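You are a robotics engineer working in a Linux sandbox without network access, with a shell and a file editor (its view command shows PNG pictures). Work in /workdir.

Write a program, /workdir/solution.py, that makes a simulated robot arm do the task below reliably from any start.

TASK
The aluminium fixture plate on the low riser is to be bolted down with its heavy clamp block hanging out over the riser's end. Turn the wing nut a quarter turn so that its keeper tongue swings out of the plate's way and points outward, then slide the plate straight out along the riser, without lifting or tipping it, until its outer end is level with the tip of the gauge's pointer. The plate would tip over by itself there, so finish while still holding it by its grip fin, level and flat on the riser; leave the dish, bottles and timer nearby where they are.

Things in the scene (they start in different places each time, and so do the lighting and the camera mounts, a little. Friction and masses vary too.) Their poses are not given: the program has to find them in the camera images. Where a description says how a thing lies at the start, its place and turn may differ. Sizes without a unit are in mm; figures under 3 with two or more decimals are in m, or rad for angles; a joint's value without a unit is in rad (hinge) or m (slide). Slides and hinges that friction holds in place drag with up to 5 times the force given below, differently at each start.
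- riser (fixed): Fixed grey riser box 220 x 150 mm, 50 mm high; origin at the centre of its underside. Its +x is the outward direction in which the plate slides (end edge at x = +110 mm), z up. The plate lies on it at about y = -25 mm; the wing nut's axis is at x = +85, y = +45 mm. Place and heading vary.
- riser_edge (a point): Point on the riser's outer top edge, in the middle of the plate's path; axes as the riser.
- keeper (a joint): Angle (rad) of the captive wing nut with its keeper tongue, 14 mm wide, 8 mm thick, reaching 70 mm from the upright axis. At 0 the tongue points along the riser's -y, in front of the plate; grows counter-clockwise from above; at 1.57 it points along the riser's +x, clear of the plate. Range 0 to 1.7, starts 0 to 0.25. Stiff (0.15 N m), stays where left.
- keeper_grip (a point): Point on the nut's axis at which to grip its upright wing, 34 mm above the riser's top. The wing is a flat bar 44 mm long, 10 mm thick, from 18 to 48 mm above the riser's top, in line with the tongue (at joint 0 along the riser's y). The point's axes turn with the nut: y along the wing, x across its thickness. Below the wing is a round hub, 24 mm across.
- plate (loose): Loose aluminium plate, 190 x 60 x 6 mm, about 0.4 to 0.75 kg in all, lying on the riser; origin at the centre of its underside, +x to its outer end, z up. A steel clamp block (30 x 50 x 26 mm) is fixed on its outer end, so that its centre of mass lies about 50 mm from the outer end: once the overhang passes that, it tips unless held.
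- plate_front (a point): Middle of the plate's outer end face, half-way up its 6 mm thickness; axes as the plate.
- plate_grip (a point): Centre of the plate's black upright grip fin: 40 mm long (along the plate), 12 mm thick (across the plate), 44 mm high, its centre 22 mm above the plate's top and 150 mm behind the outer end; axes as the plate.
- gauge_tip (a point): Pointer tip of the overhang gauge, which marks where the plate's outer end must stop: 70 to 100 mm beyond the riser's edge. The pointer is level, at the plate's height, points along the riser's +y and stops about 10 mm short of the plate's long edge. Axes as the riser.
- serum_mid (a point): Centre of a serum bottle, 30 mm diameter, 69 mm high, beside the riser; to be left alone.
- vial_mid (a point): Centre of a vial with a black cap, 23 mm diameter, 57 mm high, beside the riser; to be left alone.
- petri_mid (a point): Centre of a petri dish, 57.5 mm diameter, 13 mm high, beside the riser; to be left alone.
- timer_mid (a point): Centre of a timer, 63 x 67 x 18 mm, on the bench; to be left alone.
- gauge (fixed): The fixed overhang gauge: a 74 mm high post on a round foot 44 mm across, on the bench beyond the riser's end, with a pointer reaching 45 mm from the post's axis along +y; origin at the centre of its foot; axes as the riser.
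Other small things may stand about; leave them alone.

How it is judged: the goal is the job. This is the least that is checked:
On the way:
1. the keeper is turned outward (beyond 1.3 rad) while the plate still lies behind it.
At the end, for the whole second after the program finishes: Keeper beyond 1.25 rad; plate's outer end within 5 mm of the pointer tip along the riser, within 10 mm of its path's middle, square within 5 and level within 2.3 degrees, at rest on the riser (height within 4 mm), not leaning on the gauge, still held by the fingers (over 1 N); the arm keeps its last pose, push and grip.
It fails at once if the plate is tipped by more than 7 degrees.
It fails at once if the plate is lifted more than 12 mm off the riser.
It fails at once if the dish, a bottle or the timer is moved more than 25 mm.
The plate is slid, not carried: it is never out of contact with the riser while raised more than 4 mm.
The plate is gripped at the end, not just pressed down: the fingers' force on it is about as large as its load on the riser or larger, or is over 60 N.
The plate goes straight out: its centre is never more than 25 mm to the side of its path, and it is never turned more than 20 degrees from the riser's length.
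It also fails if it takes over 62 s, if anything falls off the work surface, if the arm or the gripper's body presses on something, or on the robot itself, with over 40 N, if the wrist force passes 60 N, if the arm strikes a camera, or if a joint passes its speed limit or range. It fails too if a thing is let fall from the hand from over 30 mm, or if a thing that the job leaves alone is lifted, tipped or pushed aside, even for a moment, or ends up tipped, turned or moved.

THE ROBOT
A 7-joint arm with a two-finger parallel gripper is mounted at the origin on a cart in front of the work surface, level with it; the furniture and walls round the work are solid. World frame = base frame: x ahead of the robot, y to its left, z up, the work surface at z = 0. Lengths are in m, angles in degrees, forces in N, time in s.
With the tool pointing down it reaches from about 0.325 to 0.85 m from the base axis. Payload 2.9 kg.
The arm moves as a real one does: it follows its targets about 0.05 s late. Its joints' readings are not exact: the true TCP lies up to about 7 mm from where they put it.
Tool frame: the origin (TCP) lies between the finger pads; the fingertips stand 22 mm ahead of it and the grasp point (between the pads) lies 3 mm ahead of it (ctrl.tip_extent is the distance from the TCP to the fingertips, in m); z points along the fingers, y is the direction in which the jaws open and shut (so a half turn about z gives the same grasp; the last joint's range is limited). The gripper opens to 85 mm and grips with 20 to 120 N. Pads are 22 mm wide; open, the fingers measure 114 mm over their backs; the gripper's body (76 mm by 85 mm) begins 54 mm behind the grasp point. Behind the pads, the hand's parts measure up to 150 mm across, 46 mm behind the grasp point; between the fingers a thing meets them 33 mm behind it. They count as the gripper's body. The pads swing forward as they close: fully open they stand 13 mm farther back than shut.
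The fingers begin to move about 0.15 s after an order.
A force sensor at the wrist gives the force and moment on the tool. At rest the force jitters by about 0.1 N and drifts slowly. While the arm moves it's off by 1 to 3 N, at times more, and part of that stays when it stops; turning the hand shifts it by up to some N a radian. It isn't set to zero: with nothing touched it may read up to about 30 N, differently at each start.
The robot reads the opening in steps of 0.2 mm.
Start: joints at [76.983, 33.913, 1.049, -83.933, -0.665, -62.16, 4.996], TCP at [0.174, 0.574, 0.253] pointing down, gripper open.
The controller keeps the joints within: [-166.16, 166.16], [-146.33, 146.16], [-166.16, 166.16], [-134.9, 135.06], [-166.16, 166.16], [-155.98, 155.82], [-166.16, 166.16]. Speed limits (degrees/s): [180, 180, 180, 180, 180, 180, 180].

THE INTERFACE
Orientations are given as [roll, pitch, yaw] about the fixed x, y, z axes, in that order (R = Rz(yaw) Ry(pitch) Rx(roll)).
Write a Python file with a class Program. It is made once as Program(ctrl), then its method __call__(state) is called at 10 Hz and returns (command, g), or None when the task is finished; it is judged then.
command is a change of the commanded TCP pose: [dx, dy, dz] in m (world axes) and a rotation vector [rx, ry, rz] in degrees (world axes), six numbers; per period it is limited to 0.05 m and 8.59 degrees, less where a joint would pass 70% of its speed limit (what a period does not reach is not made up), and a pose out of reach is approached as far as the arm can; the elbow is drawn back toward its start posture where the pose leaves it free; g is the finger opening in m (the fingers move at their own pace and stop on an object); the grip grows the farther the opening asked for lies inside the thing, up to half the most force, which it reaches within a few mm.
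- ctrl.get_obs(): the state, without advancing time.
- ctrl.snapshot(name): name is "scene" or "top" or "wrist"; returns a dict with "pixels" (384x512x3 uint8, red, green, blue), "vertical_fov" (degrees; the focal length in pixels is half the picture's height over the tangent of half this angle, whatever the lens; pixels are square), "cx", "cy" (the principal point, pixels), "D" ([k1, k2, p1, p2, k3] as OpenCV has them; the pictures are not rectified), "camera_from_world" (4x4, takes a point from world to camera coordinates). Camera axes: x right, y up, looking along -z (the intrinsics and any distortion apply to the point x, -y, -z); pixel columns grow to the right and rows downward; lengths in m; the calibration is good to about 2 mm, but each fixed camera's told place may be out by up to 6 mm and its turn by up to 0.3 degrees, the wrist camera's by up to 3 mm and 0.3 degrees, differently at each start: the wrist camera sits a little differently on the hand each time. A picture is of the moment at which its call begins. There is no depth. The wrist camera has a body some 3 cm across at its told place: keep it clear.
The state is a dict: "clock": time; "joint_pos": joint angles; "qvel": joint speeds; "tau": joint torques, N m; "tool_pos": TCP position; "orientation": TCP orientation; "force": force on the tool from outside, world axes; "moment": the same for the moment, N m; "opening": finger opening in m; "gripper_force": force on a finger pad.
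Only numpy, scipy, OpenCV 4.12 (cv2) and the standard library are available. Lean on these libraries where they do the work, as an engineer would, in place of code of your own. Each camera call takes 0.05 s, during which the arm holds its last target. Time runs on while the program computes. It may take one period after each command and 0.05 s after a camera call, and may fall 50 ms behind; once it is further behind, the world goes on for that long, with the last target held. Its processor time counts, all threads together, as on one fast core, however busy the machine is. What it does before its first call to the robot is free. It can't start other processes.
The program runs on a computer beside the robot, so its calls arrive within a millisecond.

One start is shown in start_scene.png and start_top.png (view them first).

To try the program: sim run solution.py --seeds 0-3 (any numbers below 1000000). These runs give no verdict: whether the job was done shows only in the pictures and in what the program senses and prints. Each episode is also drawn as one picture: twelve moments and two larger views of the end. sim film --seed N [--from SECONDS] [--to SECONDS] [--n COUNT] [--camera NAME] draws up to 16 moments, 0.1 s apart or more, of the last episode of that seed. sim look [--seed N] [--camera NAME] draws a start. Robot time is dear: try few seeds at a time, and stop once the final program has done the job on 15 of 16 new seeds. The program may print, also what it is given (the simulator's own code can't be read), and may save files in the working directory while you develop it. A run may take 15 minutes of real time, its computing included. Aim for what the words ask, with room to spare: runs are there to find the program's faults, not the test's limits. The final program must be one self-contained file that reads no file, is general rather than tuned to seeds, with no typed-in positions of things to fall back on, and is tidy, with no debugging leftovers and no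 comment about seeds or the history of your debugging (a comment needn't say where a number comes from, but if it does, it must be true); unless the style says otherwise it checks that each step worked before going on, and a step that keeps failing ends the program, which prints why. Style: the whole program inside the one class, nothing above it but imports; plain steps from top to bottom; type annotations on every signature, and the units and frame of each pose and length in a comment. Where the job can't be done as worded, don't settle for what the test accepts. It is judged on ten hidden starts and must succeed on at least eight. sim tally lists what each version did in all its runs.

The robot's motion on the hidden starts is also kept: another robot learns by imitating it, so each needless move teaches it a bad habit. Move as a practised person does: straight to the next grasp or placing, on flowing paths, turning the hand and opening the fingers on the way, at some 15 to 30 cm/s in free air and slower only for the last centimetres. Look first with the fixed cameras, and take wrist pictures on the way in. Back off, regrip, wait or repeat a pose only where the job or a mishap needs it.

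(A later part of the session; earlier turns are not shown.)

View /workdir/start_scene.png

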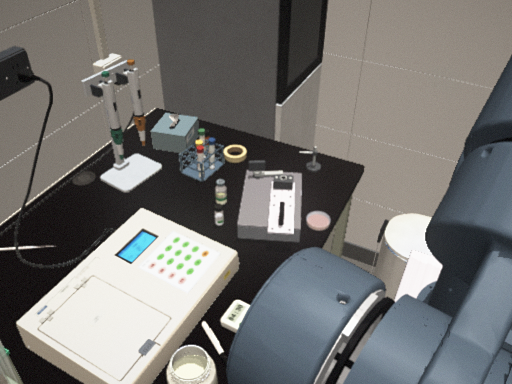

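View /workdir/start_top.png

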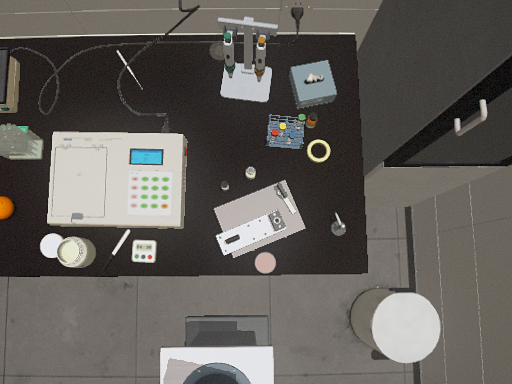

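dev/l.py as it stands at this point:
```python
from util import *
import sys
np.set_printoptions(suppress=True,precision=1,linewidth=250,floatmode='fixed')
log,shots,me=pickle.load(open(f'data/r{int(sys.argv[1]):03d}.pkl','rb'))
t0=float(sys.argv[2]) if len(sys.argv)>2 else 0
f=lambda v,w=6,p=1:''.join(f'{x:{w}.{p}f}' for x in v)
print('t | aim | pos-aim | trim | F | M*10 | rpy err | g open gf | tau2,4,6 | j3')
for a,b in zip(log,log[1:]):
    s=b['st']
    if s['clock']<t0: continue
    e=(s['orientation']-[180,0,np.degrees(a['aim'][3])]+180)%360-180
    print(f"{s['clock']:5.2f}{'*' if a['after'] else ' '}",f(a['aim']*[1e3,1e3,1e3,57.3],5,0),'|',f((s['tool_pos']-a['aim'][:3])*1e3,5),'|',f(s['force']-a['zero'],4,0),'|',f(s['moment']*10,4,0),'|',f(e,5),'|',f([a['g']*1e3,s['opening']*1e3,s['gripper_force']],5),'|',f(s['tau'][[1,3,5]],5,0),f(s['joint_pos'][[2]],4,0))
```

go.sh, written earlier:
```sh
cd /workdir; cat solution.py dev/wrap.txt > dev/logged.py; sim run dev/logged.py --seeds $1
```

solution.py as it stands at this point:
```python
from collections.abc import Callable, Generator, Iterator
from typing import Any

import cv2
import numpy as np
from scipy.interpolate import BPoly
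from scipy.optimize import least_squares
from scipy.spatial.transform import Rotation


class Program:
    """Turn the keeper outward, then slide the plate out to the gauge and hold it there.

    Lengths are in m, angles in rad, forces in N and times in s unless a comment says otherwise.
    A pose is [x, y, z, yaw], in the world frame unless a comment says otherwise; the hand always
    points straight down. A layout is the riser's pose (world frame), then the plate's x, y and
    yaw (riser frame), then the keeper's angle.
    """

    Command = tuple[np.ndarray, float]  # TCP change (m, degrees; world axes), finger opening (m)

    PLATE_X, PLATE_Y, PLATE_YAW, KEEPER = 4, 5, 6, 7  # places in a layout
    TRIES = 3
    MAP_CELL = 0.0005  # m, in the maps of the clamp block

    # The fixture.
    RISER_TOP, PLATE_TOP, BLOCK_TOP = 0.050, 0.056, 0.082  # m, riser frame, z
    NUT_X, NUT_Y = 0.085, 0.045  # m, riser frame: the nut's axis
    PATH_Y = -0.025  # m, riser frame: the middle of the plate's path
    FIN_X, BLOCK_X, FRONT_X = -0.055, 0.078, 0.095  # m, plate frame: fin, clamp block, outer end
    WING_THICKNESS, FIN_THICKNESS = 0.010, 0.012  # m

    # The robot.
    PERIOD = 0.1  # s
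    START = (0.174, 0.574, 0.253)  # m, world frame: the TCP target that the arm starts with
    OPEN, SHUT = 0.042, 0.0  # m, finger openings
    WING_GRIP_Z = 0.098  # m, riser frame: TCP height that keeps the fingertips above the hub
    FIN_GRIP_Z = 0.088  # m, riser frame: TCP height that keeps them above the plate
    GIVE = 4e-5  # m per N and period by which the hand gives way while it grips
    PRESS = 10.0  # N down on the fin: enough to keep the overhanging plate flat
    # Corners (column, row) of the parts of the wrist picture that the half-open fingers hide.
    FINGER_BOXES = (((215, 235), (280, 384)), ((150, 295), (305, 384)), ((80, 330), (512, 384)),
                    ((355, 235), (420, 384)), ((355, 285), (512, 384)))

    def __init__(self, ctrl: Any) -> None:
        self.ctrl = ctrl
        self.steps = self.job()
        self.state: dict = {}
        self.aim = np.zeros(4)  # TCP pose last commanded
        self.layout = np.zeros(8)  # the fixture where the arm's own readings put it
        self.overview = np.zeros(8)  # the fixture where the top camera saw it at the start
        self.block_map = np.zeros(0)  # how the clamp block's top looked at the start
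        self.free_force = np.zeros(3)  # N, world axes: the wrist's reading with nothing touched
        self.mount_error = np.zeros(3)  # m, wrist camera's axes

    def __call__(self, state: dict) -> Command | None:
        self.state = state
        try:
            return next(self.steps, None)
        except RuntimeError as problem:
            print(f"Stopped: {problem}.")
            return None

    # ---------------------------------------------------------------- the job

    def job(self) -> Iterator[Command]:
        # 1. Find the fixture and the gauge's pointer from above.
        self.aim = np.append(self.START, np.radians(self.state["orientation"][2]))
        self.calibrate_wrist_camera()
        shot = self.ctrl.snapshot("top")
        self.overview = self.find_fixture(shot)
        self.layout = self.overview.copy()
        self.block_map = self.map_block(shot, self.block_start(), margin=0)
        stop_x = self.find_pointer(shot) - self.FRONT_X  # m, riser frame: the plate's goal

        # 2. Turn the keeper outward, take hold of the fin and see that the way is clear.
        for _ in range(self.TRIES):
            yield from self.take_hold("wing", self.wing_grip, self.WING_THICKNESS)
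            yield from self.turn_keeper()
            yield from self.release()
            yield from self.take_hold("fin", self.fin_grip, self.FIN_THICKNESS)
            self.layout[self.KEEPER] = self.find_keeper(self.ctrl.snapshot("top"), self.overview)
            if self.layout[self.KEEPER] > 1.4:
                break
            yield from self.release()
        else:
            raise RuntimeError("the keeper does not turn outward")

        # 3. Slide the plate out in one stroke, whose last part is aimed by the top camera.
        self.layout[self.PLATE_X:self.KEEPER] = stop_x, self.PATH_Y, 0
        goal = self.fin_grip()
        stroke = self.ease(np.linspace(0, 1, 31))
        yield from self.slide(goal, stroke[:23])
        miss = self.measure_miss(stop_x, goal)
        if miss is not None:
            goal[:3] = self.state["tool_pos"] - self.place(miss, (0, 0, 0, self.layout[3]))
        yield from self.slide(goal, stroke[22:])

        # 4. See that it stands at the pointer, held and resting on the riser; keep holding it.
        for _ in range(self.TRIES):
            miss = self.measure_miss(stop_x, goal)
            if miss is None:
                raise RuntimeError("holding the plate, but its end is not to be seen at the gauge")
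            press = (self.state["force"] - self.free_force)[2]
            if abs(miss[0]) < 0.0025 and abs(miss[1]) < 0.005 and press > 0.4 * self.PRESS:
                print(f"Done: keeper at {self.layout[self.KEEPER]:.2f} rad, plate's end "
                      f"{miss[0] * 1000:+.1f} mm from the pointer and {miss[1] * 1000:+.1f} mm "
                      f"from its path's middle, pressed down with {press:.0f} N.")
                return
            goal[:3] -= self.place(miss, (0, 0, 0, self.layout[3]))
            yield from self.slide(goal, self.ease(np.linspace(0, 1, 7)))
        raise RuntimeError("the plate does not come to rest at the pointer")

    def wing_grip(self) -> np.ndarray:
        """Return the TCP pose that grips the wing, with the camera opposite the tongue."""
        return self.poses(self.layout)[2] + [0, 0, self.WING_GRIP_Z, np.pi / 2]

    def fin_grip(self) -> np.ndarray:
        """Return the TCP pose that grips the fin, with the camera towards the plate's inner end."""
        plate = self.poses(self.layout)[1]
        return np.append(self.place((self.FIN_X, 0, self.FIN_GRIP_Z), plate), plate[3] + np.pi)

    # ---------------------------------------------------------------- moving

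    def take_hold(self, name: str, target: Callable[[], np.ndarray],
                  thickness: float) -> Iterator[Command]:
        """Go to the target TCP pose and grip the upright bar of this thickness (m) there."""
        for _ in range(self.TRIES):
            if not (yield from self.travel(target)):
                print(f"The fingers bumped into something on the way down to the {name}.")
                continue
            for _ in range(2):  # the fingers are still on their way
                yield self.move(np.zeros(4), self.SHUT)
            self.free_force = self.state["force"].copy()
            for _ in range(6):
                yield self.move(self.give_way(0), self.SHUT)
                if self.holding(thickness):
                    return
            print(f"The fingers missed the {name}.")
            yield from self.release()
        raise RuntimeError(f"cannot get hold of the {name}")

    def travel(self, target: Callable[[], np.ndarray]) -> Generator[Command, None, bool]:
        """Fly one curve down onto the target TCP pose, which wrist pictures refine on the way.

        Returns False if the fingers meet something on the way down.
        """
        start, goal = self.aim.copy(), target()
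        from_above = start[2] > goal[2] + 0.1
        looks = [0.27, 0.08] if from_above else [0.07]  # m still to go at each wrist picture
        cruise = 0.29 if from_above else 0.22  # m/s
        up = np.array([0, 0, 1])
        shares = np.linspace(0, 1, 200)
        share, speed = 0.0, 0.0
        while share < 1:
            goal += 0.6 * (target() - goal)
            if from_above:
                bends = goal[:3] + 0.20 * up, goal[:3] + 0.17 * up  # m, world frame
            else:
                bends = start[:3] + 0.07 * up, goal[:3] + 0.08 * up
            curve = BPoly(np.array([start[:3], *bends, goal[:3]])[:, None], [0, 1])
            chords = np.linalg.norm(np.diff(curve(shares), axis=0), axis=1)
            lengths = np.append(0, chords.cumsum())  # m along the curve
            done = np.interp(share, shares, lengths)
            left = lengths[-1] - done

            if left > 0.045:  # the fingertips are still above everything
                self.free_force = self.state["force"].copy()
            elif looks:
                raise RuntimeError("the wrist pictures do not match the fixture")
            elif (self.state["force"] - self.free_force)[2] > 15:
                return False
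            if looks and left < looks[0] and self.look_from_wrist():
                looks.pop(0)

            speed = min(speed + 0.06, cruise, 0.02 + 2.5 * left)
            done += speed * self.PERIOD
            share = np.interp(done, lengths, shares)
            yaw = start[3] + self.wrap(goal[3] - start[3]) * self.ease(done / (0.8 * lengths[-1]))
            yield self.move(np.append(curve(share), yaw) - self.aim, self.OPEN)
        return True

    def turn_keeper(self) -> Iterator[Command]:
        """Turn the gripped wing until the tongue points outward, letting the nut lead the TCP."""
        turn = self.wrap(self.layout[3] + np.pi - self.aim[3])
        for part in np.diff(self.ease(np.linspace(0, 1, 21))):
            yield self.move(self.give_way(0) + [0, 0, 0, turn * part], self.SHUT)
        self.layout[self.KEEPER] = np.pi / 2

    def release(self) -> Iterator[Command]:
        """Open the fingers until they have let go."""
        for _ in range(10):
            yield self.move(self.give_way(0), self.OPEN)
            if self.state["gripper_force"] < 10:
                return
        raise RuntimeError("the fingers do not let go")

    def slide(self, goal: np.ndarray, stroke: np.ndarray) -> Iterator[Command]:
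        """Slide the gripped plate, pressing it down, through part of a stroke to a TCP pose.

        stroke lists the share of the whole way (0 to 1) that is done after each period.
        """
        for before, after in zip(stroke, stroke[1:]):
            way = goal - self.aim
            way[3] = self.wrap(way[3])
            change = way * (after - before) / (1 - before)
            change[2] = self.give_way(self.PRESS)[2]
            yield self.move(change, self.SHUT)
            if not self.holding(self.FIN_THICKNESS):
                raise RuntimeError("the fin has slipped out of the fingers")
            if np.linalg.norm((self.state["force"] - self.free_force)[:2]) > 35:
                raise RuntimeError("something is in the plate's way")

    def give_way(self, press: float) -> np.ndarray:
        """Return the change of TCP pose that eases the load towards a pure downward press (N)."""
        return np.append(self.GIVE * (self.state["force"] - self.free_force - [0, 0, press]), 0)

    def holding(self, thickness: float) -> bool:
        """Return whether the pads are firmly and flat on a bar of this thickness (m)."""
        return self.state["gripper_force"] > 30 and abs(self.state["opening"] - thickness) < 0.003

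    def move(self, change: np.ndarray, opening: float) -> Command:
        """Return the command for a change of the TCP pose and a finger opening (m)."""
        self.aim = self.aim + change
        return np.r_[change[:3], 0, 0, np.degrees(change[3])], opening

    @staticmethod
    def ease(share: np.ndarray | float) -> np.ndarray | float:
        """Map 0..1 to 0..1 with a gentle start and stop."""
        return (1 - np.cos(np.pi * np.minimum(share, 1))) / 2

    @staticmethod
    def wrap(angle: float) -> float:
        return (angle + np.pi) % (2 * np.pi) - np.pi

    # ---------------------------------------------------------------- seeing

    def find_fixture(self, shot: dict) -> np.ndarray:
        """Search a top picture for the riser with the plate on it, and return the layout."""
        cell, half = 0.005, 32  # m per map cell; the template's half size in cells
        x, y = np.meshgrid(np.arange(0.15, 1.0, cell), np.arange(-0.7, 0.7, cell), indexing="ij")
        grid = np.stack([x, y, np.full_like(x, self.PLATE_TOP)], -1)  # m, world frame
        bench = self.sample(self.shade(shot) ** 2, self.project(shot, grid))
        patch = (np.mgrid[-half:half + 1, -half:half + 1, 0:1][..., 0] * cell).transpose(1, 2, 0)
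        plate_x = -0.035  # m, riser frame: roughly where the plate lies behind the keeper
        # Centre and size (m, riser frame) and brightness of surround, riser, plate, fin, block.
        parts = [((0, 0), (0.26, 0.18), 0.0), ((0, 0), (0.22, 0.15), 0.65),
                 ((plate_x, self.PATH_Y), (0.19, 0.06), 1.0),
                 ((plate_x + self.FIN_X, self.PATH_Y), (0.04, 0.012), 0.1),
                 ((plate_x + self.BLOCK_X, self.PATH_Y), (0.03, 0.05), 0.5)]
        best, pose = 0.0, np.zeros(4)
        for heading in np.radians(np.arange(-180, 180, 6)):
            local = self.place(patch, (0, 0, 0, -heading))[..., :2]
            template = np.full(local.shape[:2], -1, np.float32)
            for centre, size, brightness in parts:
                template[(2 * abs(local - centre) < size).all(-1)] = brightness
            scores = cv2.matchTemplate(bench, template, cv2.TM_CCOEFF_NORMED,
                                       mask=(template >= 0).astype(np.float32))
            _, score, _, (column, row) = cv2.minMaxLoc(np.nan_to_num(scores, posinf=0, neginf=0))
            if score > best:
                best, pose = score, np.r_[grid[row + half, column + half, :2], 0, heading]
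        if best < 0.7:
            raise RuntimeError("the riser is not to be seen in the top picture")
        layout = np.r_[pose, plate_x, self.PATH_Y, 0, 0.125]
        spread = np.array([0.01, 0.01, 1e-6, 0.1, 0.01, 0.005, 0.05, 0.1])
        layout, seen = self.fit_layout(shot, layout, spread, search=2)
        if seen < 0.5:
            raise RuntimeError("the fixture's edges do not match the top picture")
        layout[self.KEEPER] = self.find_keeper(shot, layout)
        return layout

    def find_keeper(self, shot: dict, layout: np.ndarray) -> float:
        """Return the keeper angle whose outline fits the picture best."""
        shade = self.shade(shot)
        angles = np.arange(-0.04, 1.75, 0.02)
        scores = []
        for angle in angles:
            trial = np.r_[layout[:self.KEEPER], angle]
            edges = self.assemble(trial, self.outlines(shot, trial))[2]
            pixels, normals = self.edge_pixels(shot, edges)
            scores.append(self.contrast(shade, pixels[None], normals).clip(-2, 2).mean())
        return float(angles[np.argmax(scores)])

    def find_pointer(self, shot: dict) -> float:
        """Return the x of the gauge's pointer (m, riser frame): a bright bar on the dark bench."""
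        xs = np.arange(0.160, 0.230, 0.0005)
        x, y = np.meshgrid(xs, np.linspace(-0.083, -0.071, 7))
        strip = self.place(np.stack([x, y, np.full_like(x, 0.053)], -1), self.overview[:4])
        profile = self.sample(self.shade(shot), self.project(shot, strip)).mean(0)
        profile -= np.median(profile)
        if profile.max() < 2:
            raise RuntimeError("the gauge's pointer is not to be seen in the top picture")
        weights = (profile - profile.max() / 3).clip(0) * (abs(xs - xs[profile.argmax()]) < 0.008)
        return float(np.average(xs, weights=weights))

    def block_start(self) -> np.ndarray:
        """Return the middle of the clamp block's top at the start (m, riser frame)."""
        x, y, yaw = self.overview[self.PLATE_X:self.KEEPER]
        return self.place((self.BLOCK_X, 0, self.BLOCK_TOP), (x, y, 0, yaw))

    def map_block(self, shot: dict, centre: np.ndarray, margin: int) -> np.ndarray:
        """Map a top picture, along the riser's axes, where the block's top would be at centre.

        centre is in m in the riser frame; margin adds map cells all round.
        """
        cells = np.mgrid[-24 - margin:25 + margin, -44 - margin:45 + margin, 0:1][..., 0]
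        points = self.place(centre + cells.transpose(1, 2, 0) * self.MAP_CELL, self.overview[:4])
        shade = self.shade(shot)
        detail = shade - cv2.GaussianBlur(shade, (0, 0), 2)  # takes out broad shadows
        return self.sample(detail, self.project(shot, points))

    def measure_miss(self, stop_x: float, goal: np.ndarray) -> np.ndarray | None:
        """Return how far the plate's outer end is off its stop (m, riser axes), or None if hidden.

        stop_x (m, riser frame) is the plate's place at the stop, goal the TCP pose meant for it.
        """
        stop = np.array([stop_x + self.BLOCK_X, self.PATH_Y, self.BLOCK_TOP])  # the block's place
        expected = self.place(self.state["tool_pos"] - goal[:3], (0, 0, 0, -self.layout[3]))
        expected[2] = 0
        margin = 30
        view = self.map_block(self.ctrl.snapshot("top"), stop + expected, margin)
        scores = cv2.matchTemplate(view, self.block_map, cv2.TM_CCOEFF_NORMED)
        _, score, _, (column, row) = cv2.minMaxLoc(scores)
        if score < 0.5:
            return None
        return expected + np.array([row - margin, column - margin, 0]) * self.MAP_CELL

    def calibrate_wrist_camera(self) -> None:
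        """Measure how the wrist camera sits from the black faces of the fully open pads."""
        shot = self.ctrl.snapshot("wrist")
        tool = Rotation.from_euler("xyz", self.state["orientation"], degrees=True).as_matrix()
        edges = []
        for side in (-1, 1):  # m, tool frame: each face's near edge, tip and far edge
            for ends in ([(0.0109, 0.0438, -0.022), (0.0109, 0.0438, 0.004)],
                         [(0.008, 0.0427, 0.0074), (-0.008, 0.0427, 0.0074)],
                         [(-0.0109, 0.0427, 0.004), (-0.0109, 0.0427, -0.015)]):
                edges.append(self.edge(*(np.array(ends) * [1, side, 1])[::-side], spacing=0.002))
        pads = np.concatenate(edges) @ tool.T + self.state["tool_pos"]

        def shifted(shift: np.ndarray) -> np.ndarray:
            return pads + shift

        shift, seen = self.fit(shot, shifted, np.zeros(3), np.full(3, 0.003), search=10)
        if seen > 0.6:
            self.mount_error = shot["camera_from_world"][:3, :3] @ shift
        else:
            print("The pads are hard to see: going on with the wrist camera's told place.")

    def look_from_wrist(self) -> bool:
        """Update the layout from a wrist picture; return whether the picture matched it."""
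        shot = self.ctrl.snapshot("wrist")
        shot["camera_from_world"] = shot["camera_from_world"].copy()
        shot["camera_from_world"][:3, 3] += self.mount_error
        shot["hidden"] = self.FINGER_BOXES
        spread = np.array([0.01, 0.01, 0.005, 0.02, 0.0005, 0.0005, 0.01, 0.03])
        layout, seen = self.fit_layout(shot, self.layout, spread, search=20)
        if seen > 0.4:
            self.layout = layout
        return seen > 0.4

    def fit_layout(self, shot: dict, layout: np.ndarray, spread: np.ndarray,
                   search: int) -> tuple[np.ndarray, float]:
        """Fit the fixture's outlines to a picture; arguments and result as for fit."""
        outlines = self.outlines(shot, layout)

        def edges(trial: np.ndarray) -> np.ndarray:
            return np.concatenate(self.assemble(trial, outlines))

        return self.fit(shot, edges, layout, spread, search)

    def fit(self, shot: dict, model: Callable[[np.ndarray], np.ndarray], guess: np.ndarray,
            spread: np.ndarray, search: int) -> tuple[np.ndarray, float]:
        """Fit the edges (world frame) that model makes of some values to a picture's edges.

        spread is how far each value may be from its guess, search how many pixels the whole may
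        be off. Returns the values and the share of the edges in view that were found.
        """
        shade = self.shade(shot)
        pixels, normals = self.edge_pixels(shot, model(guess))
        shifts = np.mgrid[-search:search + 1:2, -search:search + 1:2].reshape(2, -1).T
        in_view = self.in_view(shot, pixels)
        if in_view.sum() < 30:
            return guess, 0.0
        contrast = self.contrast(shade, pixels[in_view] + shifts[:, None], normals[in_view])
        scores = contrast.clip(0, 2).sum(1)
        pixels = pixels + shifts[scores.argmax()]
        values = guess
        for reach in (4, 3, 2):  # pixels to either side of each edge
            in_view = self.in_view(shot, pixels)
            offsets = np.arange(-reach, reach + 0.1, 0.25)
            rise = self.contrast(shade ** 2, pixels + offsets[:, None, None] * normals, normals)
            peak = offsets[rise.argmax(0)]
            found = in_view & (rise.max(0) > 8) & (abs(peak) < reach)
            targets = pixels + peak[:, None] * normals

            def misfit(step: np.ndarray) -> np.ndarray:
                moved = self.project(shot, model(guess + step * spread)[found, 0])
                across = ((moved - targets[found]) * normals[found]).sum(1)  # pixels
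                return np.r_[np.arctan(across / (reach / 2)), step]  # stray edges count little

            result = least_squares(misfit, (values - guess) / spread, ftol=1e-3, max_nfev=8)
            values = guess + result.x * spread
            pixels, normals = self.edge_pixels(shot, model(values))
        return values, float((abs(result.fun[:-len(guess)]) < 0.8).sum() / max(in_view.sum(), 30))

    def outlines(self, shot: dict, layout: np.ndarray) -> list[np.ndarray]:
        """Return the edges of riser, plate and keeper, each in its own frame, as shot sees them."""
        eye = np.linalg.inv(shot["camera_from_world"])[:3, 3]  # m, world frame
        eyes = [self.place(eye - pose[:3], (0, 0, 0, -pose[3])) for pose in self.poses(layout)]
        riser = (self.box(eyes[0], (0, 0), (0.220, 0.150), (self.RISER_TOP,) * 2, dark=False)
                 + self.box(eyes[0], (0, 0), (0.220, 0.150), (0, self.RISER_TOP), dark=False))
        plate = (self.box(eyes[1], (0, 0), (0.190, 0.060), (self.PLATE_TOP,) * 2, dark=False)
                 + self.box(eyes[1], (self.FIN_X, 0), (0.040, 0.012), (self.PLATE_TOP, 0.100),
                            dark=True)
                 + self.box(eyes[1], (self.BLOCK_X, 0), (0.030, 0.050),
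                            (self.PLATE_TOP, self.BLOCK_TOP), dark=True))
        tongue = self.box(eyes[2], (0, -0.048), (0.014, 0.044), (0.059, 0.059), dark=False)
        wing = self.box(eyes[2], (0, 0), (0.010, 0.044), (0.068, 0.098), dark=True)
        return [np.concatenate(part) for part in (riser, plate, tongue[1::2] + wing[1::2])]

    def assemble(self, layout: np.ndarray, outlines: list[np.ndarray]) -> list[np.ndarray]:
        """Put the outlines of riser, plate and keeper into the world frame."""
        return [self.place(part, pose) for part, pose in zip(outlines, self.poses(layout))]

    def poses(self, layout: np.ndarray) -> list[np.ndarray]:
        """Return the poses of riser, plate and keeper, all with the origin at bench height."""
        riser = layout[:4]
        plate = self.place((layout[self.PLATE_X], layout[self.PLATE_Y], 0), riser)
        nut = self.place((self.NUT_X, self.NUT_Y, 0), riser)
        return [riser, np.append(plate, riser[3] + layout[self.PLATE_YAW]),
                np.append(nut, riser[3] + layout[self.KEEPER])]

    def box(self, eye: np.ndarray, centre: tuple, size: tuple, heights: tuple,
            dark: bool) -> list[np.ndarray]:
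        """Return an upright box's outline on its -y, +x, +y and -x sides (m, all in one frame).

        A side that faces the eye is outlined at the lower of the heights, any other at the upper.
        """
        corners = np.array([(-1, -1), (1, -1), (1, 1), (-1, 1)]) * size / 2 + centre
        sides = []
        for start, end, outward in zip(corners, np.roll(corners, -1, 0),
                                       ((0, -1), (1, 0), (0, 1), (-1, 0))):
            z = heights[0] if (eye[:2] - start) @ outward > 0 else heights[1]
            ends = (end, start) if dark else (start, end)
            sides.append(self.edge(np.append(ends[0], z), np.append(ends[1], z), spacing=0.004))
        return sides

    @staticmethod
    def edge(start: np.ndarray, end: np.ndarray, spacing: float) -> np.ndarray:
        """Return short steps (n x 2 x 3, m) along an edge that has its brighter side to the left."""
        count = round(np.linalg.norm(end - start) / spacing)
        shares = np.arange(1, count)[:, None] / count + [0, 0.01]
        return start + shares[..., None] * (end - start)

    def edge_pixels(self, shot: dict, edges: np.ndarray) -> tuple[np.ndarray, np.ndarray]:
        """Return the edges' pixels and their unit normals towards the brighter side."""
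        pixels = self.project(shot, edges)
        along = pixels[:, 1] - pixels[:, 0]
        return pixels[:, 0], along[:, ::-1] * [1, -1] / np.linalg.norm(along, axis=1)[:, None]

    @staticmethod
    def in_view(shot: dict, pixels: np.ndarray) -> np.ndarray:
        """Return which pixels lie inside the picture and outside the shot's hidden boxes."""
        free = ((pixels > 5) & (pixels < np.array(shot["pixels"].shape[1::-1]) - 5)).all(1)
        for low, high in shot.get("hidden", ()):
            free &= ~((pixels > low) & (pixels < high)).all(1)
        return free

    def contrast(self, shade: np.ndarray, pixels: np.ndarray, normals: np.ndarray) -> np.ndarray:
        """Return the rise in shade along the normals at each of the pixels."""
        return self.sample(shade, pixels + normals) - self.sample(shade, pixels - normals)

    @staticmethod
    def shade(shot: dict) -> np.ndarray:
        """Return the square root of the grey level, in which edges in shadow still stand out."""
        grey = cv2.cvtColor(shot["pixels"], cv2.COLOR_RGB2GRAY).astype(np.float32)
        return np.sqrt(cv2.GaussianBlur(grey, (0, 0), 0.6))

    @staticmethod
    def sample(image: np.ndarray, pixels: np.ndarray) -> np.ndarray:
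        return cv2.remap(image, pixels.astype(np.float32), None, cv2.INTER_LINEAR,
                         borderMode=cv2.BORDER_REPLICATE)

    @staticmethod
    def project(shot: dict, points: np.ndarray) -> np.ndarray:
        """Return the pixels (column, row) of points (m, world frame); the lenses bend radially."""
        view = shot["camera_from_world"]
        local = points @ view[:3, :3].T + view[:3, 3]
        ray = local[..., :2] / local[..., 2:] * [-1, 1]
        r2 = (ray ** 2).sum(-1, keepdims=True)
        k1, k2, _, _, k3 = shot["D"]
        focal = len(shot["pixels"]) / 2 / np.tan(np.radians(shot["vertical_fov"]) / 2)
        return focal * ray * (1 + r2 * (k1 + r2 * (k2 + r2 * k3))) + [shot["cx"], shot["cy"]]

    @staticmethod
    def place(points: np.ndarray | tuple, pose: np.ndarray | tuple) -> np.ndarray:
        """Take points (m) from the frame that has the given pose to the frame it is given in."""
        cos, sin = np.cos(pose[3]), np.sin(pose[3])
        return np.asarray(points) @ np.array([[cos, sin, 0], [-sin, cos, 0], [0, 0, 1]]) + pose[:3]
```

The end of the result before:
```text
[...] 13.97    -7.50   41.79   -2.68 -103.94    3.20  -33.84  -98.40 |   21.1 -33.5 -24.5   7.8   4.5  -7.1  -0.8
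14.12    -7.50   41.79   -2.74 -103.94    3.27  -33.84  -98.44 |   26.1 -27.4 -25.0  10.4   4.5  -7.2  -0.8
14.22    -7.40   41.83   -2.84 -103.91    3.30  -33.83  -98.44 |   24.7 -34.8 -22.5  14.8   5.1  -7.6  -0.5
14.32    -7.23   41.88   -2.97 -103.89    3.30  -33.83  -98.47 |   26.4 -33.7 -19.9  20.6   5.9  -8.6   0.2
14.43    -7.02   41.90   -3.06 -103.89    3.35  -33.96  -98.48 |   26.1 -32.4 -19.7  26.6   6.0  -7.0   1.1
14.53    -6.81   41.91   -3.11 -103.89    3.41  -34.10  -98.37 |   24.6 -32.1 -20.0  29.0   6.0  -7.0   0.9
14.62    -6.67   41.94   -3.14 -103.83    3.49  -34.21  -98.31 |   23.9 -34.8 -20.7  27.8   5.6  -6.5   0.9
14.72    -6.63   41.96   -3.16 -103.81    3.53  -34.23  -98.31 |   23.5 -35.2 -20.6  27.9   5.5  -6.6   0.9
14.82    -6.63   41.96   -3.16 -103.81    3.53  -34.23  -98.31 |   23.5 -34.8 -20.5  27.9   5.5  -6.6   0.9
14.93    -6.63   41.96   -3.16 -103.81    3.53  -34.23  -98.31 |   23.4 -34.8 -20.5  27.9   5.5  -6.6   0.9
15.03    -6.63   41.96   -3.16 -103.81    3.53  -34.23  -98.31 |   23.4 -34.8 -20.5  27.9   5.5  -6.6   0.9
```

```bash
cd /workdir; python3 - <<'E'
s=open('solution.py').read()
a=s.index("        # 3. Slide the plate out");b=s.index("    def wing_grip")
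s=s[:a]+'''        # 3. Slide the plate out in one stroke, whose last part is aimed by the top camera.
        self.layout[self.PLATE_X:self.KEEPER] = stop_x, self.PATH_Y, 0
        goal = self.fin_grip()
        self.track = self.tool_pose()
        stroke = self.ease(np.linspace(0, 1, 29))
        yield from self.slide(goal, stroke[:21])
        miss = self.measure_miss(goal)
        if miss is not None:
            goal[:3] = self.state["tool_pos"] - self.to_world_axes(miss)
        yield from self.slide(goal, stroke[20:])

        # 4. See that it rests at the pointer, and finish with the fin still held.
        for _ in range(self.TRIES):
            yield from self.settle(goal)
            miss = self.measure_miss(goal)
            if miss is None:
                raise RuntimeError("holding the plate, but its end is not to be seen at the gauge")
            if abs(miss[0]) < 0.0025 and abs(miss[1]) < 0.005:
                print(f"Done: keeper at {self.layout[self.KEEPER]:.2f} rad, plate's end "
                      f"{miss[0] * 1000:+.1f} mm from the pointer and {miss[1] * 1000:+.1f} mm "
                      f"from its path's middle, pressed down with {self.load()[2]:.0f} N.")
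                return
            goal[:3] = self.state["tool_pos"] - self.to_world_axes(miss)
        raise RuntimeError("the plate does not come to rest at the pointer")

'''+s[b:]
a=s.index("    def slide(");b=s.index("    def holding")
s=s[:a]+'''    def slide(self, goal: np.ndarray, stroke: Sequence[float]) -> Iterator[Command]:
        """Slide the gripped plate, pressing it down, through part of a stroke to a TCP pose.

        stroke lists the share of the whole way (0 to 1) that is done after each period. In
        contact the joints' friction holds the TCP some mm off its target, so that is fed back.
        """
        for before, after in zip(stroke, stroke[1:]):
            behind = self.between(self.tool_pose(), self.track - self.LAG * self.stride)
            self.stride = self.between(self.track, goal) * (after - before) / (1 - before)
            self.track = self.track + self.stride
            change = self.stride + 0.3 * behind
            change[2] = self.give_way(self.PRESS)[2]
            yield self.move(change, self.SHUT)
            if not self.holding(self.FIN_THICKNESS):
                raise RuntimeError("the fin has slipped out of the fingers")
            if np.linalg.norm(self.load()[:2]) > 35:
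                raise RuntimeError("something is in the plate's way")

    def settle(self, goal: np.ndarray) -> Iterator[Command]:
        """Close what is left of the way to a TCP pose, until the plate is pressed down there."""
        for _ in range(30):
            off = abs(self.to_riser_axes(self.state["tool_pos"] - goal[:3]))
            if off[0] < 0.0015 and off[1] < 0.003 and abs(self.load()[2] - self.PRESS) < 5:
                return
            yield from self.slide(goal, (0, 0.5))
        raise RuntimeError("the hand does not settle with the plate pressed onto the riser")

    def give_way(self, press: float) -> np.ndarray:
        """Return the change of TCP pose that eases the load towards a pure downward press (N)."""
        return np.append(self.GIVE * (self.load() - [0, 0, press]), 0)

    def load(self) -> np.ndarray:
        """Return the force of contact on the hand (N, world axes)."""
        return self.state["force"] - self.free_force

    def tool_pose(self) -> np.ndarray:
        """Return the TCP pose that the arm reports."""
        return np.append(self.state["tool_pos"], np.radians(self.state["orientation"][2]))

'''+s[b:]
s=s.replace('''    @staticmethod
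    def wrap(angle: float) -> float:
        return (angle + np.pi) % (2 * np.pi) - np.pi
''','''    @staticmethod
    def between(start: np.ndarray, end: np.ndarray) -> np.ndarray:
        """Return the change from one pose to another, turning the shorter way round."""
        change = end - start
        change[3] = (change[3] + np.pi) % (2 * np.pi) - np.pi
        return change

    def to_world_axes(self, shift: np.ndarray) -> np.ndarray:
        """Turn a shift (m) from the riser's axes into the world's."""
        return self.place(shift, (0, 0, 0, self.layout[3]))

    def to_riser_axes(self, shift: np.ndarray) -> np.ndarray:
        """Turn a shift (m) from the world's axes into the riser's."""
        return self.place(shift, (0, 0, 0, -self.layout[3]))
''')
s=s.replace('''            yaw = start[3] + self.wrap(goal[3] - start[3]) * self.ease(done / (0.8 * lengths[-1]))
            yield self.move(np.append(curve(share), yaw) - self.aim, self.OPEN)
''','''            turn = self.between(start, goal)[3] * self.ease(done / (0.8 * lengths[-1]))
            opening = self.OPEN if left > 0.006 else self.SHUT  # the pads land just after the hand
            yield self.move(np.append(curve(share), start[3] + turn) - self.aim, opening)
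''')
s=s.replace('''(self.state["force"] - self.free_force)[2] > 15''','self.load()[2] > 15')
s=s.replace('''            for _ in range(2):  # the fingers are still on their way
                yield self.move(np.zeros(4), self.SHUT)
            self.free_force = self.state["force"].copy()
            for _ in range(6):''','''            self.free_force = self.state["force"].copy()
            for _ in range(8):''')
s=s.replace('''        turn = self.wrap(self.layout[3] + np.pi - self.aim[3])
''','''        self.layout[self.KEEPER] = np.pi / 2
        turn = self.between(self.aim, self.wing_grip())[3]
''').replace('''turn * part], self.SHUT)
        self.layout[self.KEEPER] = np.pi / 2
''','''turn * part], self.SHUT)
''')
s=s.replace("def measure_miss(self, stop_x: float, goal: np.ndarray)","def measure_miss(self, goal: np.ndarray)")
s=s.replace('''        stop_x (m, riser frame) is the plate's place at the stop, goal the TCP pose meant for it.
        """
        stop = np.array([stop_x + self.BLOCK_X, self.PATH_Y, self.BLOCK_TOP])  # the block's place
        expected = self.place(self.state["tool_pos"] - goal[:3], (0, 0, 0, -self.layout[3]))
        expected[2] = 0
''','''        The layout holds the plate's place at the stop, and goal is the TCP pose meant for it.
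        """
        stop = self.block_top(self.layout)
        expected = self.to_riser_axes(self.state["tool_pos"] - goal[:3]) * [1, 1, 0]
''')
s=s.replace('''    def block_start(self) -> np.ndarray:
        """Return the middle of the clamp block's top at the start (m, riser frame)."""
        x, y, yaw = self.overview[''','''    def block_top(self, layout: np.ndarray) -> np.ndarray:
        """Return the middle of the clamp block's top (m, riser frame)."""
        x, y, yaw = layout[''').replace("self.block_start()","self.block_top(self.overview)")
s=s.replace("Generator, Iterator","Generator, Iterator, Sequence")
s=s.replace('''    START =''','''    LAG = 0.55  # periods by which the arm follows its target
    START =''')
s=s.replace('''        self.layout = np.zeros(8)''','''        self.track = np.zeros(4)  # TCP pose that the slide has got to
        self.stride = np.zeros(4)  # its last change
        self.layout = np.zeros(8)''')
s=s.replace('''np.append(self.START, np.radians(self.state["orientation"][2]))''','np.append(self.START, self.tool_pose()[3])')
open('solution.py','w').write(s)
w=open('dev/wrap.txt').read()
w=w.replace("measure_miss(s,a,b)","measure_miss(s,b)").replace("measure_miss(a,b)","measure_miss(b)").replace("trim=np.zeros(3)","track=s.track.copy()")
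open('dev/wrap.txt','w').write(w)
E
bash dev/go.sh 2-3;bash dev/go.sh 7; python3 dev/l.py 4 4.3
```

```text
seed 2: ran (14.37 s, 0.42 s of it while the program computed)
  peaks (forces smoothed over 0.04 s; joint_speed as a share of its limit): {'wrist_N': 41.37, 'joint_speed': 0.29}
  printed:
    miss [-29.5  -0.7] expected [-29.5   0.8]
    miss [0.3 0.5] expected [-0.2  0. ]
    Done: keeper at 1.52 rad, plate's end +0.3 mm from the pointer and +0.5 mm from its path's middle, pressed down with 10 N.
    log 5 [1.0, 0.89, 0.78, 0.73, 0.8] heading -93
seed 3: ran (14.47 s, 0.42 s of it while the program computed)
  peaks (forces smoothed over 0.04 s; joint_speed as a share of its limit): {'wrist_N': 38.44, 'joint_speed': 0.32}
  printed:
    miss [-26.7  -0.6] expected [-27.7  -0.6]
    miss [-0.3 -0.1] expected [-0.3 -0.1]
    Done: keeper at 1.54 rad, plate's end -0.3 mm from the pointer and -0.1 mm from its path's middle, pressed down with 11 N.
    log 4 [0.98, 0.91, 0.76, 0.64, 0.74] heading -79
seed 2 drawn, picture: /workdir/pics/film_22_2.png
seed 3 drawn, picture: /workdir/pics/film_22_3.png
2 run
seed 7: ran (14.44 s, 0.39 s of it while the program computed)
  peaks (forces smoothed over 0.04 s; joint_speed as a share of its limit): {'wrist_N': 34.57, 'joint_speed': 0.32}
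  printed:
    miss [-26.9   0.8] expected [-27.9  -1.2]
    miss [-0.2 -0.4] expected [-0.2  0.1]
    Done: keeper at 1.60 rad, plate's end -0.2 mm from the pointer and -0.4 mm from its path's middle, pressed down with 10 N.
    log 6 [1.0, 0.84, 0.79, 0.76, 0.85] heading -89
seed 7 drawn, picture: /workdir/pics/film_23_7.png
1 run
t | aim | pos-aim | trim | F | M*10 | rpy err | g open gf | tau2,4,6 | j3
 4.33    562 -200  114   11 |   0.4  0.9  6.8 |    0  -0  -3 |   -0  -0  -0 |  -0.0 -0.1  0.0 |  42.0 41.9  0.0 |   -57    4    7   -9
 4.42    562 -200  107   11 |   0.5  0.7  4.9 |    0   0  -2 |   -0  -0  -0 |  -0.0 -0.1  0.0 |  42.0 41.9  0.0 |   -55    3    7   -9
 4.53    562 -200  102   11 |   0.2  0.4  3.6 |   -0   0  -2 |   -0  -0  -0 |  -0.0 -0.1 -0.0 |  42.0 41.9  0.0 |   -54    3    7   -8
 4.62    562 -200   98   11 |   0.1  0.2  2.7 |   -1   0  -2 |   -0  -0  -0 |  -0.0 -0.1 -0.0 |  42.0 41.9  0.0 |   -53    3    7   -8
 4.72    561 -200   95   11 |   0.0  0.2  2.1 |   -0   0  -2 |   -0  -0  -0 |  -0.0 -0.0 -0.0 |   0.0 41.9  0.0 |   -52    2    7   -8
 4.83    561 -200   94   11 |  -0.3  0.3  0.4 |   -0   0  -2 |   -0  -0  -0 |   0.0  0.0 -0.1 |   0.0 36.1  0.0 |   -59    3    7   -7
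 4.92    561 -200   94   11 |  -0.4  0.2 -0.2 |    0  -0   0 |   -0  -0  -0 |   0.0  0.0 -0.0 |   0.0 21.1  0.0 |   -75    2    7   -7
 5.03    562 -200   94   11 |  -0.8  0.6 -0.8 |   -4   2  -3 |    3  10   3 |   0.1  0.1  0.1 |   0.0  8.9 58.8 |   -90    1    7   -7
 5.12    561 -200   94   12 |  -0.7  0.5 -0.9 |   -2   4  20 |    9   3   2 |   0.1  0.2 -0.3 |   0.0  8.9 62.4 |  -108   -2    9   -7
 5.22    561 -200   95   13 |  -0.6  0.3 -1.8 |   -3   6  40 |   16   4  -4 |   0.1  0.3 -1.2 |   0.0  8.9 65.6 |  -132   -6   10   -6
 5.33    561 -199   97   16 |  -0.5  0.0 -3.4 |   -1   4  29 |   10   1  -4 |   0.1  0.3 -1.7 |   0.0  8.9 64.1 |  -131   -5    8   -5
 5.42    561 -199   98   20 |  -0.5 -0.2 -4.4 |    3  -0  10 |   -1  -7  -4 |   0.1  0.3 -2.2 |   0.0  8.9 61.2 |  -134   -3    6   -5
 5.53    561 -199   98   24 |  -0.5 -0.2 -4.9 |    5  -2   3 |   -5 -11  -4 |   0.1  0.2 -2.7 |   0.0  8.9 60.1 |  -138   -2    5   -3
 5.62    561 -199   98   30 |  -0.6 -0.3 -5.0 |    5  -3   3 |   -6 -11  -4 |   0.1  0.2 -3.1 |   0.0  8.9 59.8 |  -140   -3    5   -2
 5.72    562 -199   98   36 |  -0.7 -0.3 -5.2 |    5  -3   2 |   -6 -12  -4 |   0.1  0.2 -3.4 |   0.0  8.9 59.7 |  -140   -3    5   -1
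 5.83    562 -199   98   42 |  -0.7 -0.4 -5.3 |    6  -4  -1 |   -7 -13  -5 |   0.2  0.2 -3.7 |   0.0  8.9 59.5 |  -140   -3    5    1
 5.92    562 -200   98   49 |  -0.7 -0.4 -5.3 |    5  -3  -3 |   -8 -13  -5 |   0.2  0.2 -3.8 |   0.0  8.9 59.3 |  -139   -2    5    2
 6.03    562 -200   98   56 |  -0.6 -0.4 -5.2 |    6  -4  -3 |   -8 -13  -5 |   0.2  0.1 -3.9 |   0.0  8.9 59.3 |  -139   -3    5    4
 6.12    563 -200   98   63 |  -0.6 -0.4 -5.2 |    7  -5  -3 |   -7 -14  -5 |   0.2  0.1 -3.9 |   0.0  8.9 59.3 |  -137   -3    5    5
 6.22    563 -200   98   70 |  -0.5 -0.3 -5.1 |    6  -3  -3 |   -7 -14  -5 |   0.2  0.0 -3.9 |   0.0  8.9 59.3 |  -136   -2    5    7
 6.33    563 -200   98   76 |  -0.4 -0.2 -5.0 |    6  -2  -2 |   -6 -14  -5 |   0.2 -0.0 -3.7 |   0.0  8.9 59.4 |  -136   -2    5    8
 6.42    563 -200   98   82 |  -0.4 -0.2 -5.0 |    7  -2  -2 |   -5 -14  -5 |   0.2 -0.0 -3.5 |   0.0  8.9 59.4 |  -135   -2    5    9
 6.53    564 -200   98   88 |  -0.4 -0.1 -4.9 |    6  -2  -2 |   -4 -14  -5 |   0.2 -0.1 -3.1 |   0.0  8.9 59.5 |  -134   -2    5   10
 6.62    564 -200   98   92 |  -0.3  0.0 -4.9 |    7  -0   0 |   -3 -13  -5 |   0.2 -0.1 -2.8 |   0.0  8.9 59.6 |  -133   -2    5   11
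 6.72    564 -200   98   96 |  -0.4  0.1 -4.9 |    7  -0  -0 |   -3 -13  -5 |   0.2 -0.1 -2.3 |   0.0  8.9 59.6 |  -132   -1    5   12
 6.83    564 -200   98   99 |  -0.5  0.1 -4.9 |    5  -0   0 |   -2 -11  -4 |   0.2 -0.1 -1.9 |   0.0  8.9 59.7 |  -132   -1    4   12
 6.92    565 -200   98  100 |  -0.6  0.1 -4.9 |    5  -0   2 |   -1 -10  -4 |   0.2 -0.2 -1.4 |   0.0  8.9 59.9 |  -128    2    4   12
 7.03    565 -200   98  101 |  -0.8  0.1 -5.0 |    6  -0   1 |   -1 -10  -4 |   0.1 -0.2 -0.7 |   0.0  8.9 59.8 |  -115   12    3   12
 7.12    565 -200   98  101 |  -1.0  0.1 -5.0 |    8   4   0 |    7 -15  -4 |   0.1 -0.2 -0.2 |  42.0  8.9 59.7 |  -100   25    3   12
 7.22    565 -200   98  101 |  -3.4 -0.5 -5.1 |    3  -1  -1 |   -3  -6  -1 |   0.3 -0.2  0.0 |  42.0 14.7  1.4 |   -85   32    2   12
 7.33    565 -200  104  101 |  -4.1 -1.6-10.1 |   -4   1   1 |   -0  -0  -0 |   0.3 -0.2 -0.1 |  42.0 29.7  0.0 |  -162   38   -9   11
 7.42    563 -196  115  101 |  -3.1 -2.6-14.8 |    0   1  -1 |   -0  -0  -0 |   0.4 -0.4 -0.2 |  42.0 41.7  0.0 |  -197   32   -8   11
 7.53    556 -186  128  101 |   3.8 -7.7-11.0 |    1  -2  -0 |   -1  -0  -0 |   0.1 -0.1 -0.3 |  42.0 41.9  0.0 |  -179   -8   -6   10
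 7.62    546 -170  139  101 |  12.8-11.9 -2.0 |    1   1   3 |   -1  -2  -0 |  -0.8  0.4 -0.1 |  42.0 41.9  0.0 |  -131  -14   -4   10
 7.72    534 -152  145  101 |  10.2-10.6  2.1 |   -2  -1  -0 |   -0  -1  -0 |  -0.4  0.3  0.0 |  42.0 41.9  0.0 |  -113   -3    7    9
 7.83    522 -134  147  101 |   8.2-10.1  4.0 |   -1  -0  -0 |   -0  -0  -0 |  -0.1  0.2  0.1 |  42.0 41.9  0.0 |  -115   -3    8    8
 7.92    510 -116  147  101 |   8.9 -9.9  5.2 |   -0   2   1 |   -0  -0  -0 |  -0.2  0.2  0.1 |  42.0 41.9  0.0 |  -115   -3    8    7
 8.03    499  -97  145  101 |   8.9 -9.6  6.4 |   -0   0  -0 |   -0  -0  -0 |  -0.2  0.2  0.1 |  42.0 41.9  0.0 |  -110   -3    8    6
 8.12    487  -80  139  102 |   9.1 -9.1  7.9 |    1  -1   0 |    0  -0  -0 |  -0.2  0.2  0.2 |  42.0 41.9  0.0 |  -102   -4    8    5
 8.22    476  -63  130  102 |   9.2 -8.3 10.0 |   -1   1  -1 |   -0  -0  -0 |  -0.3  0.1  0.2 |  42.0 41.9  0.0 |   -83   -4    9    4
 8.38    469  -51  121  102 |   9.1 -6.9 12.8 |    3  -4   2 |   -3  -2  -0 |  -0.7  0.3  0.0 |  42.0 41.9  0.0 |     1  -14   10    3
 8.47    465  -44  112  102 |   8.5 -3.0 13.9 |    1   1   0 |    1  -0  -0 |  -0.9  0.2  0.1 |  42.0 41.9  0.0 |     0    1    7    2
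 8.57    462  -40  103  102 |   6.0 -1.4 11.3 |    1   0  -0 |    1  -0  -0 |  -0.7  0.2  0.1 |  42.0 41.9  0.0 |   -11    0    8    2
 8.68    461  -38   97  102 |   3.3 -0.6  6.8 |    1   0  -0 |    0   0  -0 |  -0.4  0.1  0.0 |  42.0 41.9  0.0 |   -33   -0    7    1
 8.78    460  -37   92  102 |   1.2 -0.3  3.6 |    0   0  -1 |    0  -0  -0 |  -0.1  0.0 -0.2 |  42.0 41.9  0.0 |   -40   -1    7    1
 8.88    460  -37   88  102 |   0.4 -0.1  2.2 |    0  -0  -1 |    0  -0  -0 |  -0.0  0.0 -0.2 |  42.0 41.9  0.0 |   -38   -2    7    1
 8.97    460  -37   85  102 |   0.1  0.0  1.6 |    2  -0  -1 |    0  -0  -0 |   0.0  0.0 -0.1 |   0.0 41.9  0.0 |   -34   -0    7    0
 9.07    460  -37   84  102 |  -1.0  0.1  0.1 |    1   0  -1 |   -0  -0  -0 |   0.1 -0.0 -0.1 |   0.0 36.1  0.0 |   -41    6    7    0
 9.18    460  -37   84  102 |  -2.3  0.1 -0.4 |   -0  -1   1 |   -0  -0  -0 |   0.2 -0.0 -0.1 |   0.0 21.1  0.0 |   -36   14    6   -0
 9.28    460  -37   84  102 |  -2.4  0.2  0.0 |   -0  -1  -1 |    0   2  -2 |   0.1 -0.0 -0.1 |   0.0 11.3 58.2 |   -28   25    5   -0
 9.43    460  -37   83  102 |  -3.4  0.6  0.3 |   -2   2  10 |    4   5  -0 |   0.2 -0.0 -0.0 |   0.0 11.3 60.2 |   -24   28    5   -1
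 9.53    461  -38   83  102 |  -3.2  1.4  0.3 |   -4   4  18 |    8  10  -1 |   0.1 -0.0 -0.1 |   0.0 11.3 61.1 |   -26   28    3   -1
 9.62    461  -41   84  102 |  -2.6  2.2 -0.0 |   -3   3  15 |    7  11  -2 |   0.0 -0.0 -0.1 |   0.0 11.3 60.6 |   -28   28    1   -1
 9.72    461  -43   84  102 |  -1.9  4.0 -0.2 |   -3   1  10 |    5  10  -2 |  -0.1  0.0  0.1 |   0.0 11.3 60.2 |   -28   29   -1   -1
 9.82    462  -47   84  102 |  -1.0  6.8 -0.1 |   -3   3  11 |    8  10  -2 |  -0.2  0.0  0.4 |   0.0 11.3 60.1 |   -28   30   -4   -1
 9.93    462  -53   84  102 |   0.4  8.1 -0.1 |   -1   3  11 |    9   7  -1 |  -0.4  0.0  0.5 |   0.0 11.3 60.0 |   -28   28   -6   -1
10.03    462  -58   84  101 |   1.5  8.2 -0.0 |   -2   4  10 |    9   6  -1 |  -0.5  0.1  0.5 |   0.0 11.3 60.0 |   -29   28   -8   -2
10.12    463  -64   84  101 |   1.4  8.2 -0.1 |   -1   3   9 |    9   4  -1 |  -0.5  0.1  0.5 |   0.0 11.3 59.9 |   -29   28   -6   -2
10.22    463  -71   84  101 |   0.9  8.3 -0.0 |   -1   3  10 |    9   6  -1 |  -0.4  0.1  0.5 |   0.0 11.3 60.0 |   -28   29   -6   -2
10.32    464  -77   84  101 |   0.7  8.4 -0.1 |   -2   2  10 |    9   6  -1 |  -0.4  0.1  0.5 |   0.0 11.3 60.1 |   -28   29   -6   -2
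10.43    466  -84   84  101 |   0.5  8.6 -0.1 |   -2   3  10 |    9   7  -1 |  -0.4  0.1  0.5 |   0.0 11.3 60.1 |   -28   29   -6   -2
10.53    467  -91   84  101 |   0.5  8.7 -0.1 |   -2   3  11 |   10   7  -1 |  -0.4  0.1  0.5 |   0.0 11.3 60.1 |   -29   29   -6   -2
10.62    468  -98   84  101 |   0.5  8.7 -0.2 |   -2   3  10 |   10   7  -1 |  -0.4  0.1  0.5 |   0.0 11.3 60.1 |   -29   30   -6   -2
10.72    470 -105   84  101 |   0.5  8.8 -0.2 |   -1   3  10 |   10   7  -1 |  -0.4  0.1  0.5 |   0.0 11.3 60.1 |   -29   30   -6   -2
10.82    471 -112   84  101 |   0.5  8.8 -0.2 |   -2   4  11 |   10   7  -1 |  -0.4  0.1  0.5 |   0.0 11.3 60.2 |   -30   30   -6   -2
10.93    473 -119   84  101 |   0.5  8.7 -0.3 |   -2   3  12 |   10   7  -1 |  -0.4  0.1  0.4 |   0.0 11.3 60.2 |   -31   30   -6   -2
11.03    474 -126   84  101 |   0.5  8.6 -0.4 |   -2   3  11 |   10   7  -1 |  -0.4  0.1  0.4 |   0.0 11.3 60.1 |   -31   30   -6   -2
11.12    476 -132   84  101 |   0.5  8.5 -0.4 |   -1   4   9 |   10   7  -1 |  -0.3  0.1  0.4 |   0.0 11.3 60.1 |   -32   30   -6   -2
11.22    477 -138   84  101 |   0.6  8.4 -0.4 |   -2   3  11 |   10   7  -1 |  -0.3  0.1  0.4 |   0.0 11.3 60.2 |   -32   30   -6   -2
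11.32    478 -144   84  101 |   0.7  8.2 -0.5 |   -2   3  11 |   10   7  -1 |  -0.3  0.1  0.4 |   0.0 11.3 60.2 |   -33   30   -6   -2
11.47    480 -149   84  101 |   0.6  8.7 -0.6 |   -3   5  13 |   12  10  -2 |  -0.3  0.0  0.4 |   0.0 11.3 60.3 |   -28   34   -6   -2
11.57    481 -154   84  101 |   0.7  7.8 -0.7 |   -1   2   8 |    8   6  -1 |  -0.3  0.1  0.4 |   0.0 11.3 59.7 |   -33   30   -6   -2
11.68    481 -158   84  101 |   1.1  7.6 -0.6 |   -1   3  11 |   10   7  -1 |  -0.3  0.1  0.4 |   0.0 11.3 60.1 |   -35   30   -6   -2
11.78    482 -161   84  101 |   1.3  7.1 -0.7 |   -1   3  10 |   10   6  -1 |  -0.3  0.1  0.4 |   0.0 11.3 60.0 |   -35   30   -6   -2
11.88    483 -164   84  100 |   1.2  6.2 -0.7 |   -1   3   9 |   10   6  -1 |  -0.3  0.1  0.4 |   0.0 11.3 59.9 |   -36   30   -6   -2
11.97    483 -166   84  100 |   1.1  5.9 -0.7 |   -1   3  10 |   10   7  -1 |  -0.3  0.1  0.4 |   0.0 11.3 60.0 |   -35   30   -6   -2
12.07    483 -167   84  100 |   1.2  5.7 -0.7 |   -1   3  11 |   10   7  -1 |  -0.3  0.1  0.4 |   0.0 11.3 60.1 |   -35   30   -6   -2
12.18    483 -167   84  100 |   1.3  5.3 -0.7 |   -1   3  11 |   10   7  -1 |  -0.3  0.1  0.4 |   0.0 11.3 60.1 |   -36   30   -6   -2
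12.32*   483 -167   84  100 |   1.3  5.0 -0.7 |   -1   2  10 |    9   7  -1 |  -0.3  0.1  0.4 |   0.0 11.3 60.1 |   -36   30   -6   -2
12.43*   483 -167   84  100 |   1.3  5.0 -0.7 |   -1   2  10 |    9   7  -1 |  -0.3  0.1  0.4 |   0.0 11.3 60.1 |   -36   30   -6   -2
12.53*   483 -167   84  100 |   1.3  5.0 -0.7 |   -1   2  10 |    9   7  -1 |  -0.3  0.1  0.4 |   0.0 11.3 60.1 |   -37   30   -6   -2
12.62*   483 -167   84  100 |   1.3  5.0 -0.7 |   -1   2  10 |    9   7  -1 |  -0.3  0.1  0.4 |   0.0 11.3 60.1 |   -37   30   -6   -2
12.72*   483 -167   84  100 |   1.3  5.0 -0.7 |   -1   2  10 |    9   7  -1 |  -0.3  0.1  0.4 |   0.0 11.3 60.1 |   -37   30   -6   -2
12.82*   483 -167   84  100 |   1.3  5.0 -0.7 |   -1   2  10 |    9   7  -1 |  -0.3  0.1  0.4 |   0.0 11.3 60.1 |   -36   30   -6   -2
12.93*   483 -167   84  100 |   1.3  5.0 -0.7 |   -1   2  10 |    9   7  -1 |  -0.3  0.1  0.4 |   0.0 11.3 60.1 |   -36   30   -6   -2
13.03*   483 -167   84  100 |   1.3  5.0 -0.7 |   -1   2  10 |   10   7  -1 |  -0.3  0.1  0.4 |   0.0 11.3 60.1 |   -37   30   -6   -2
```

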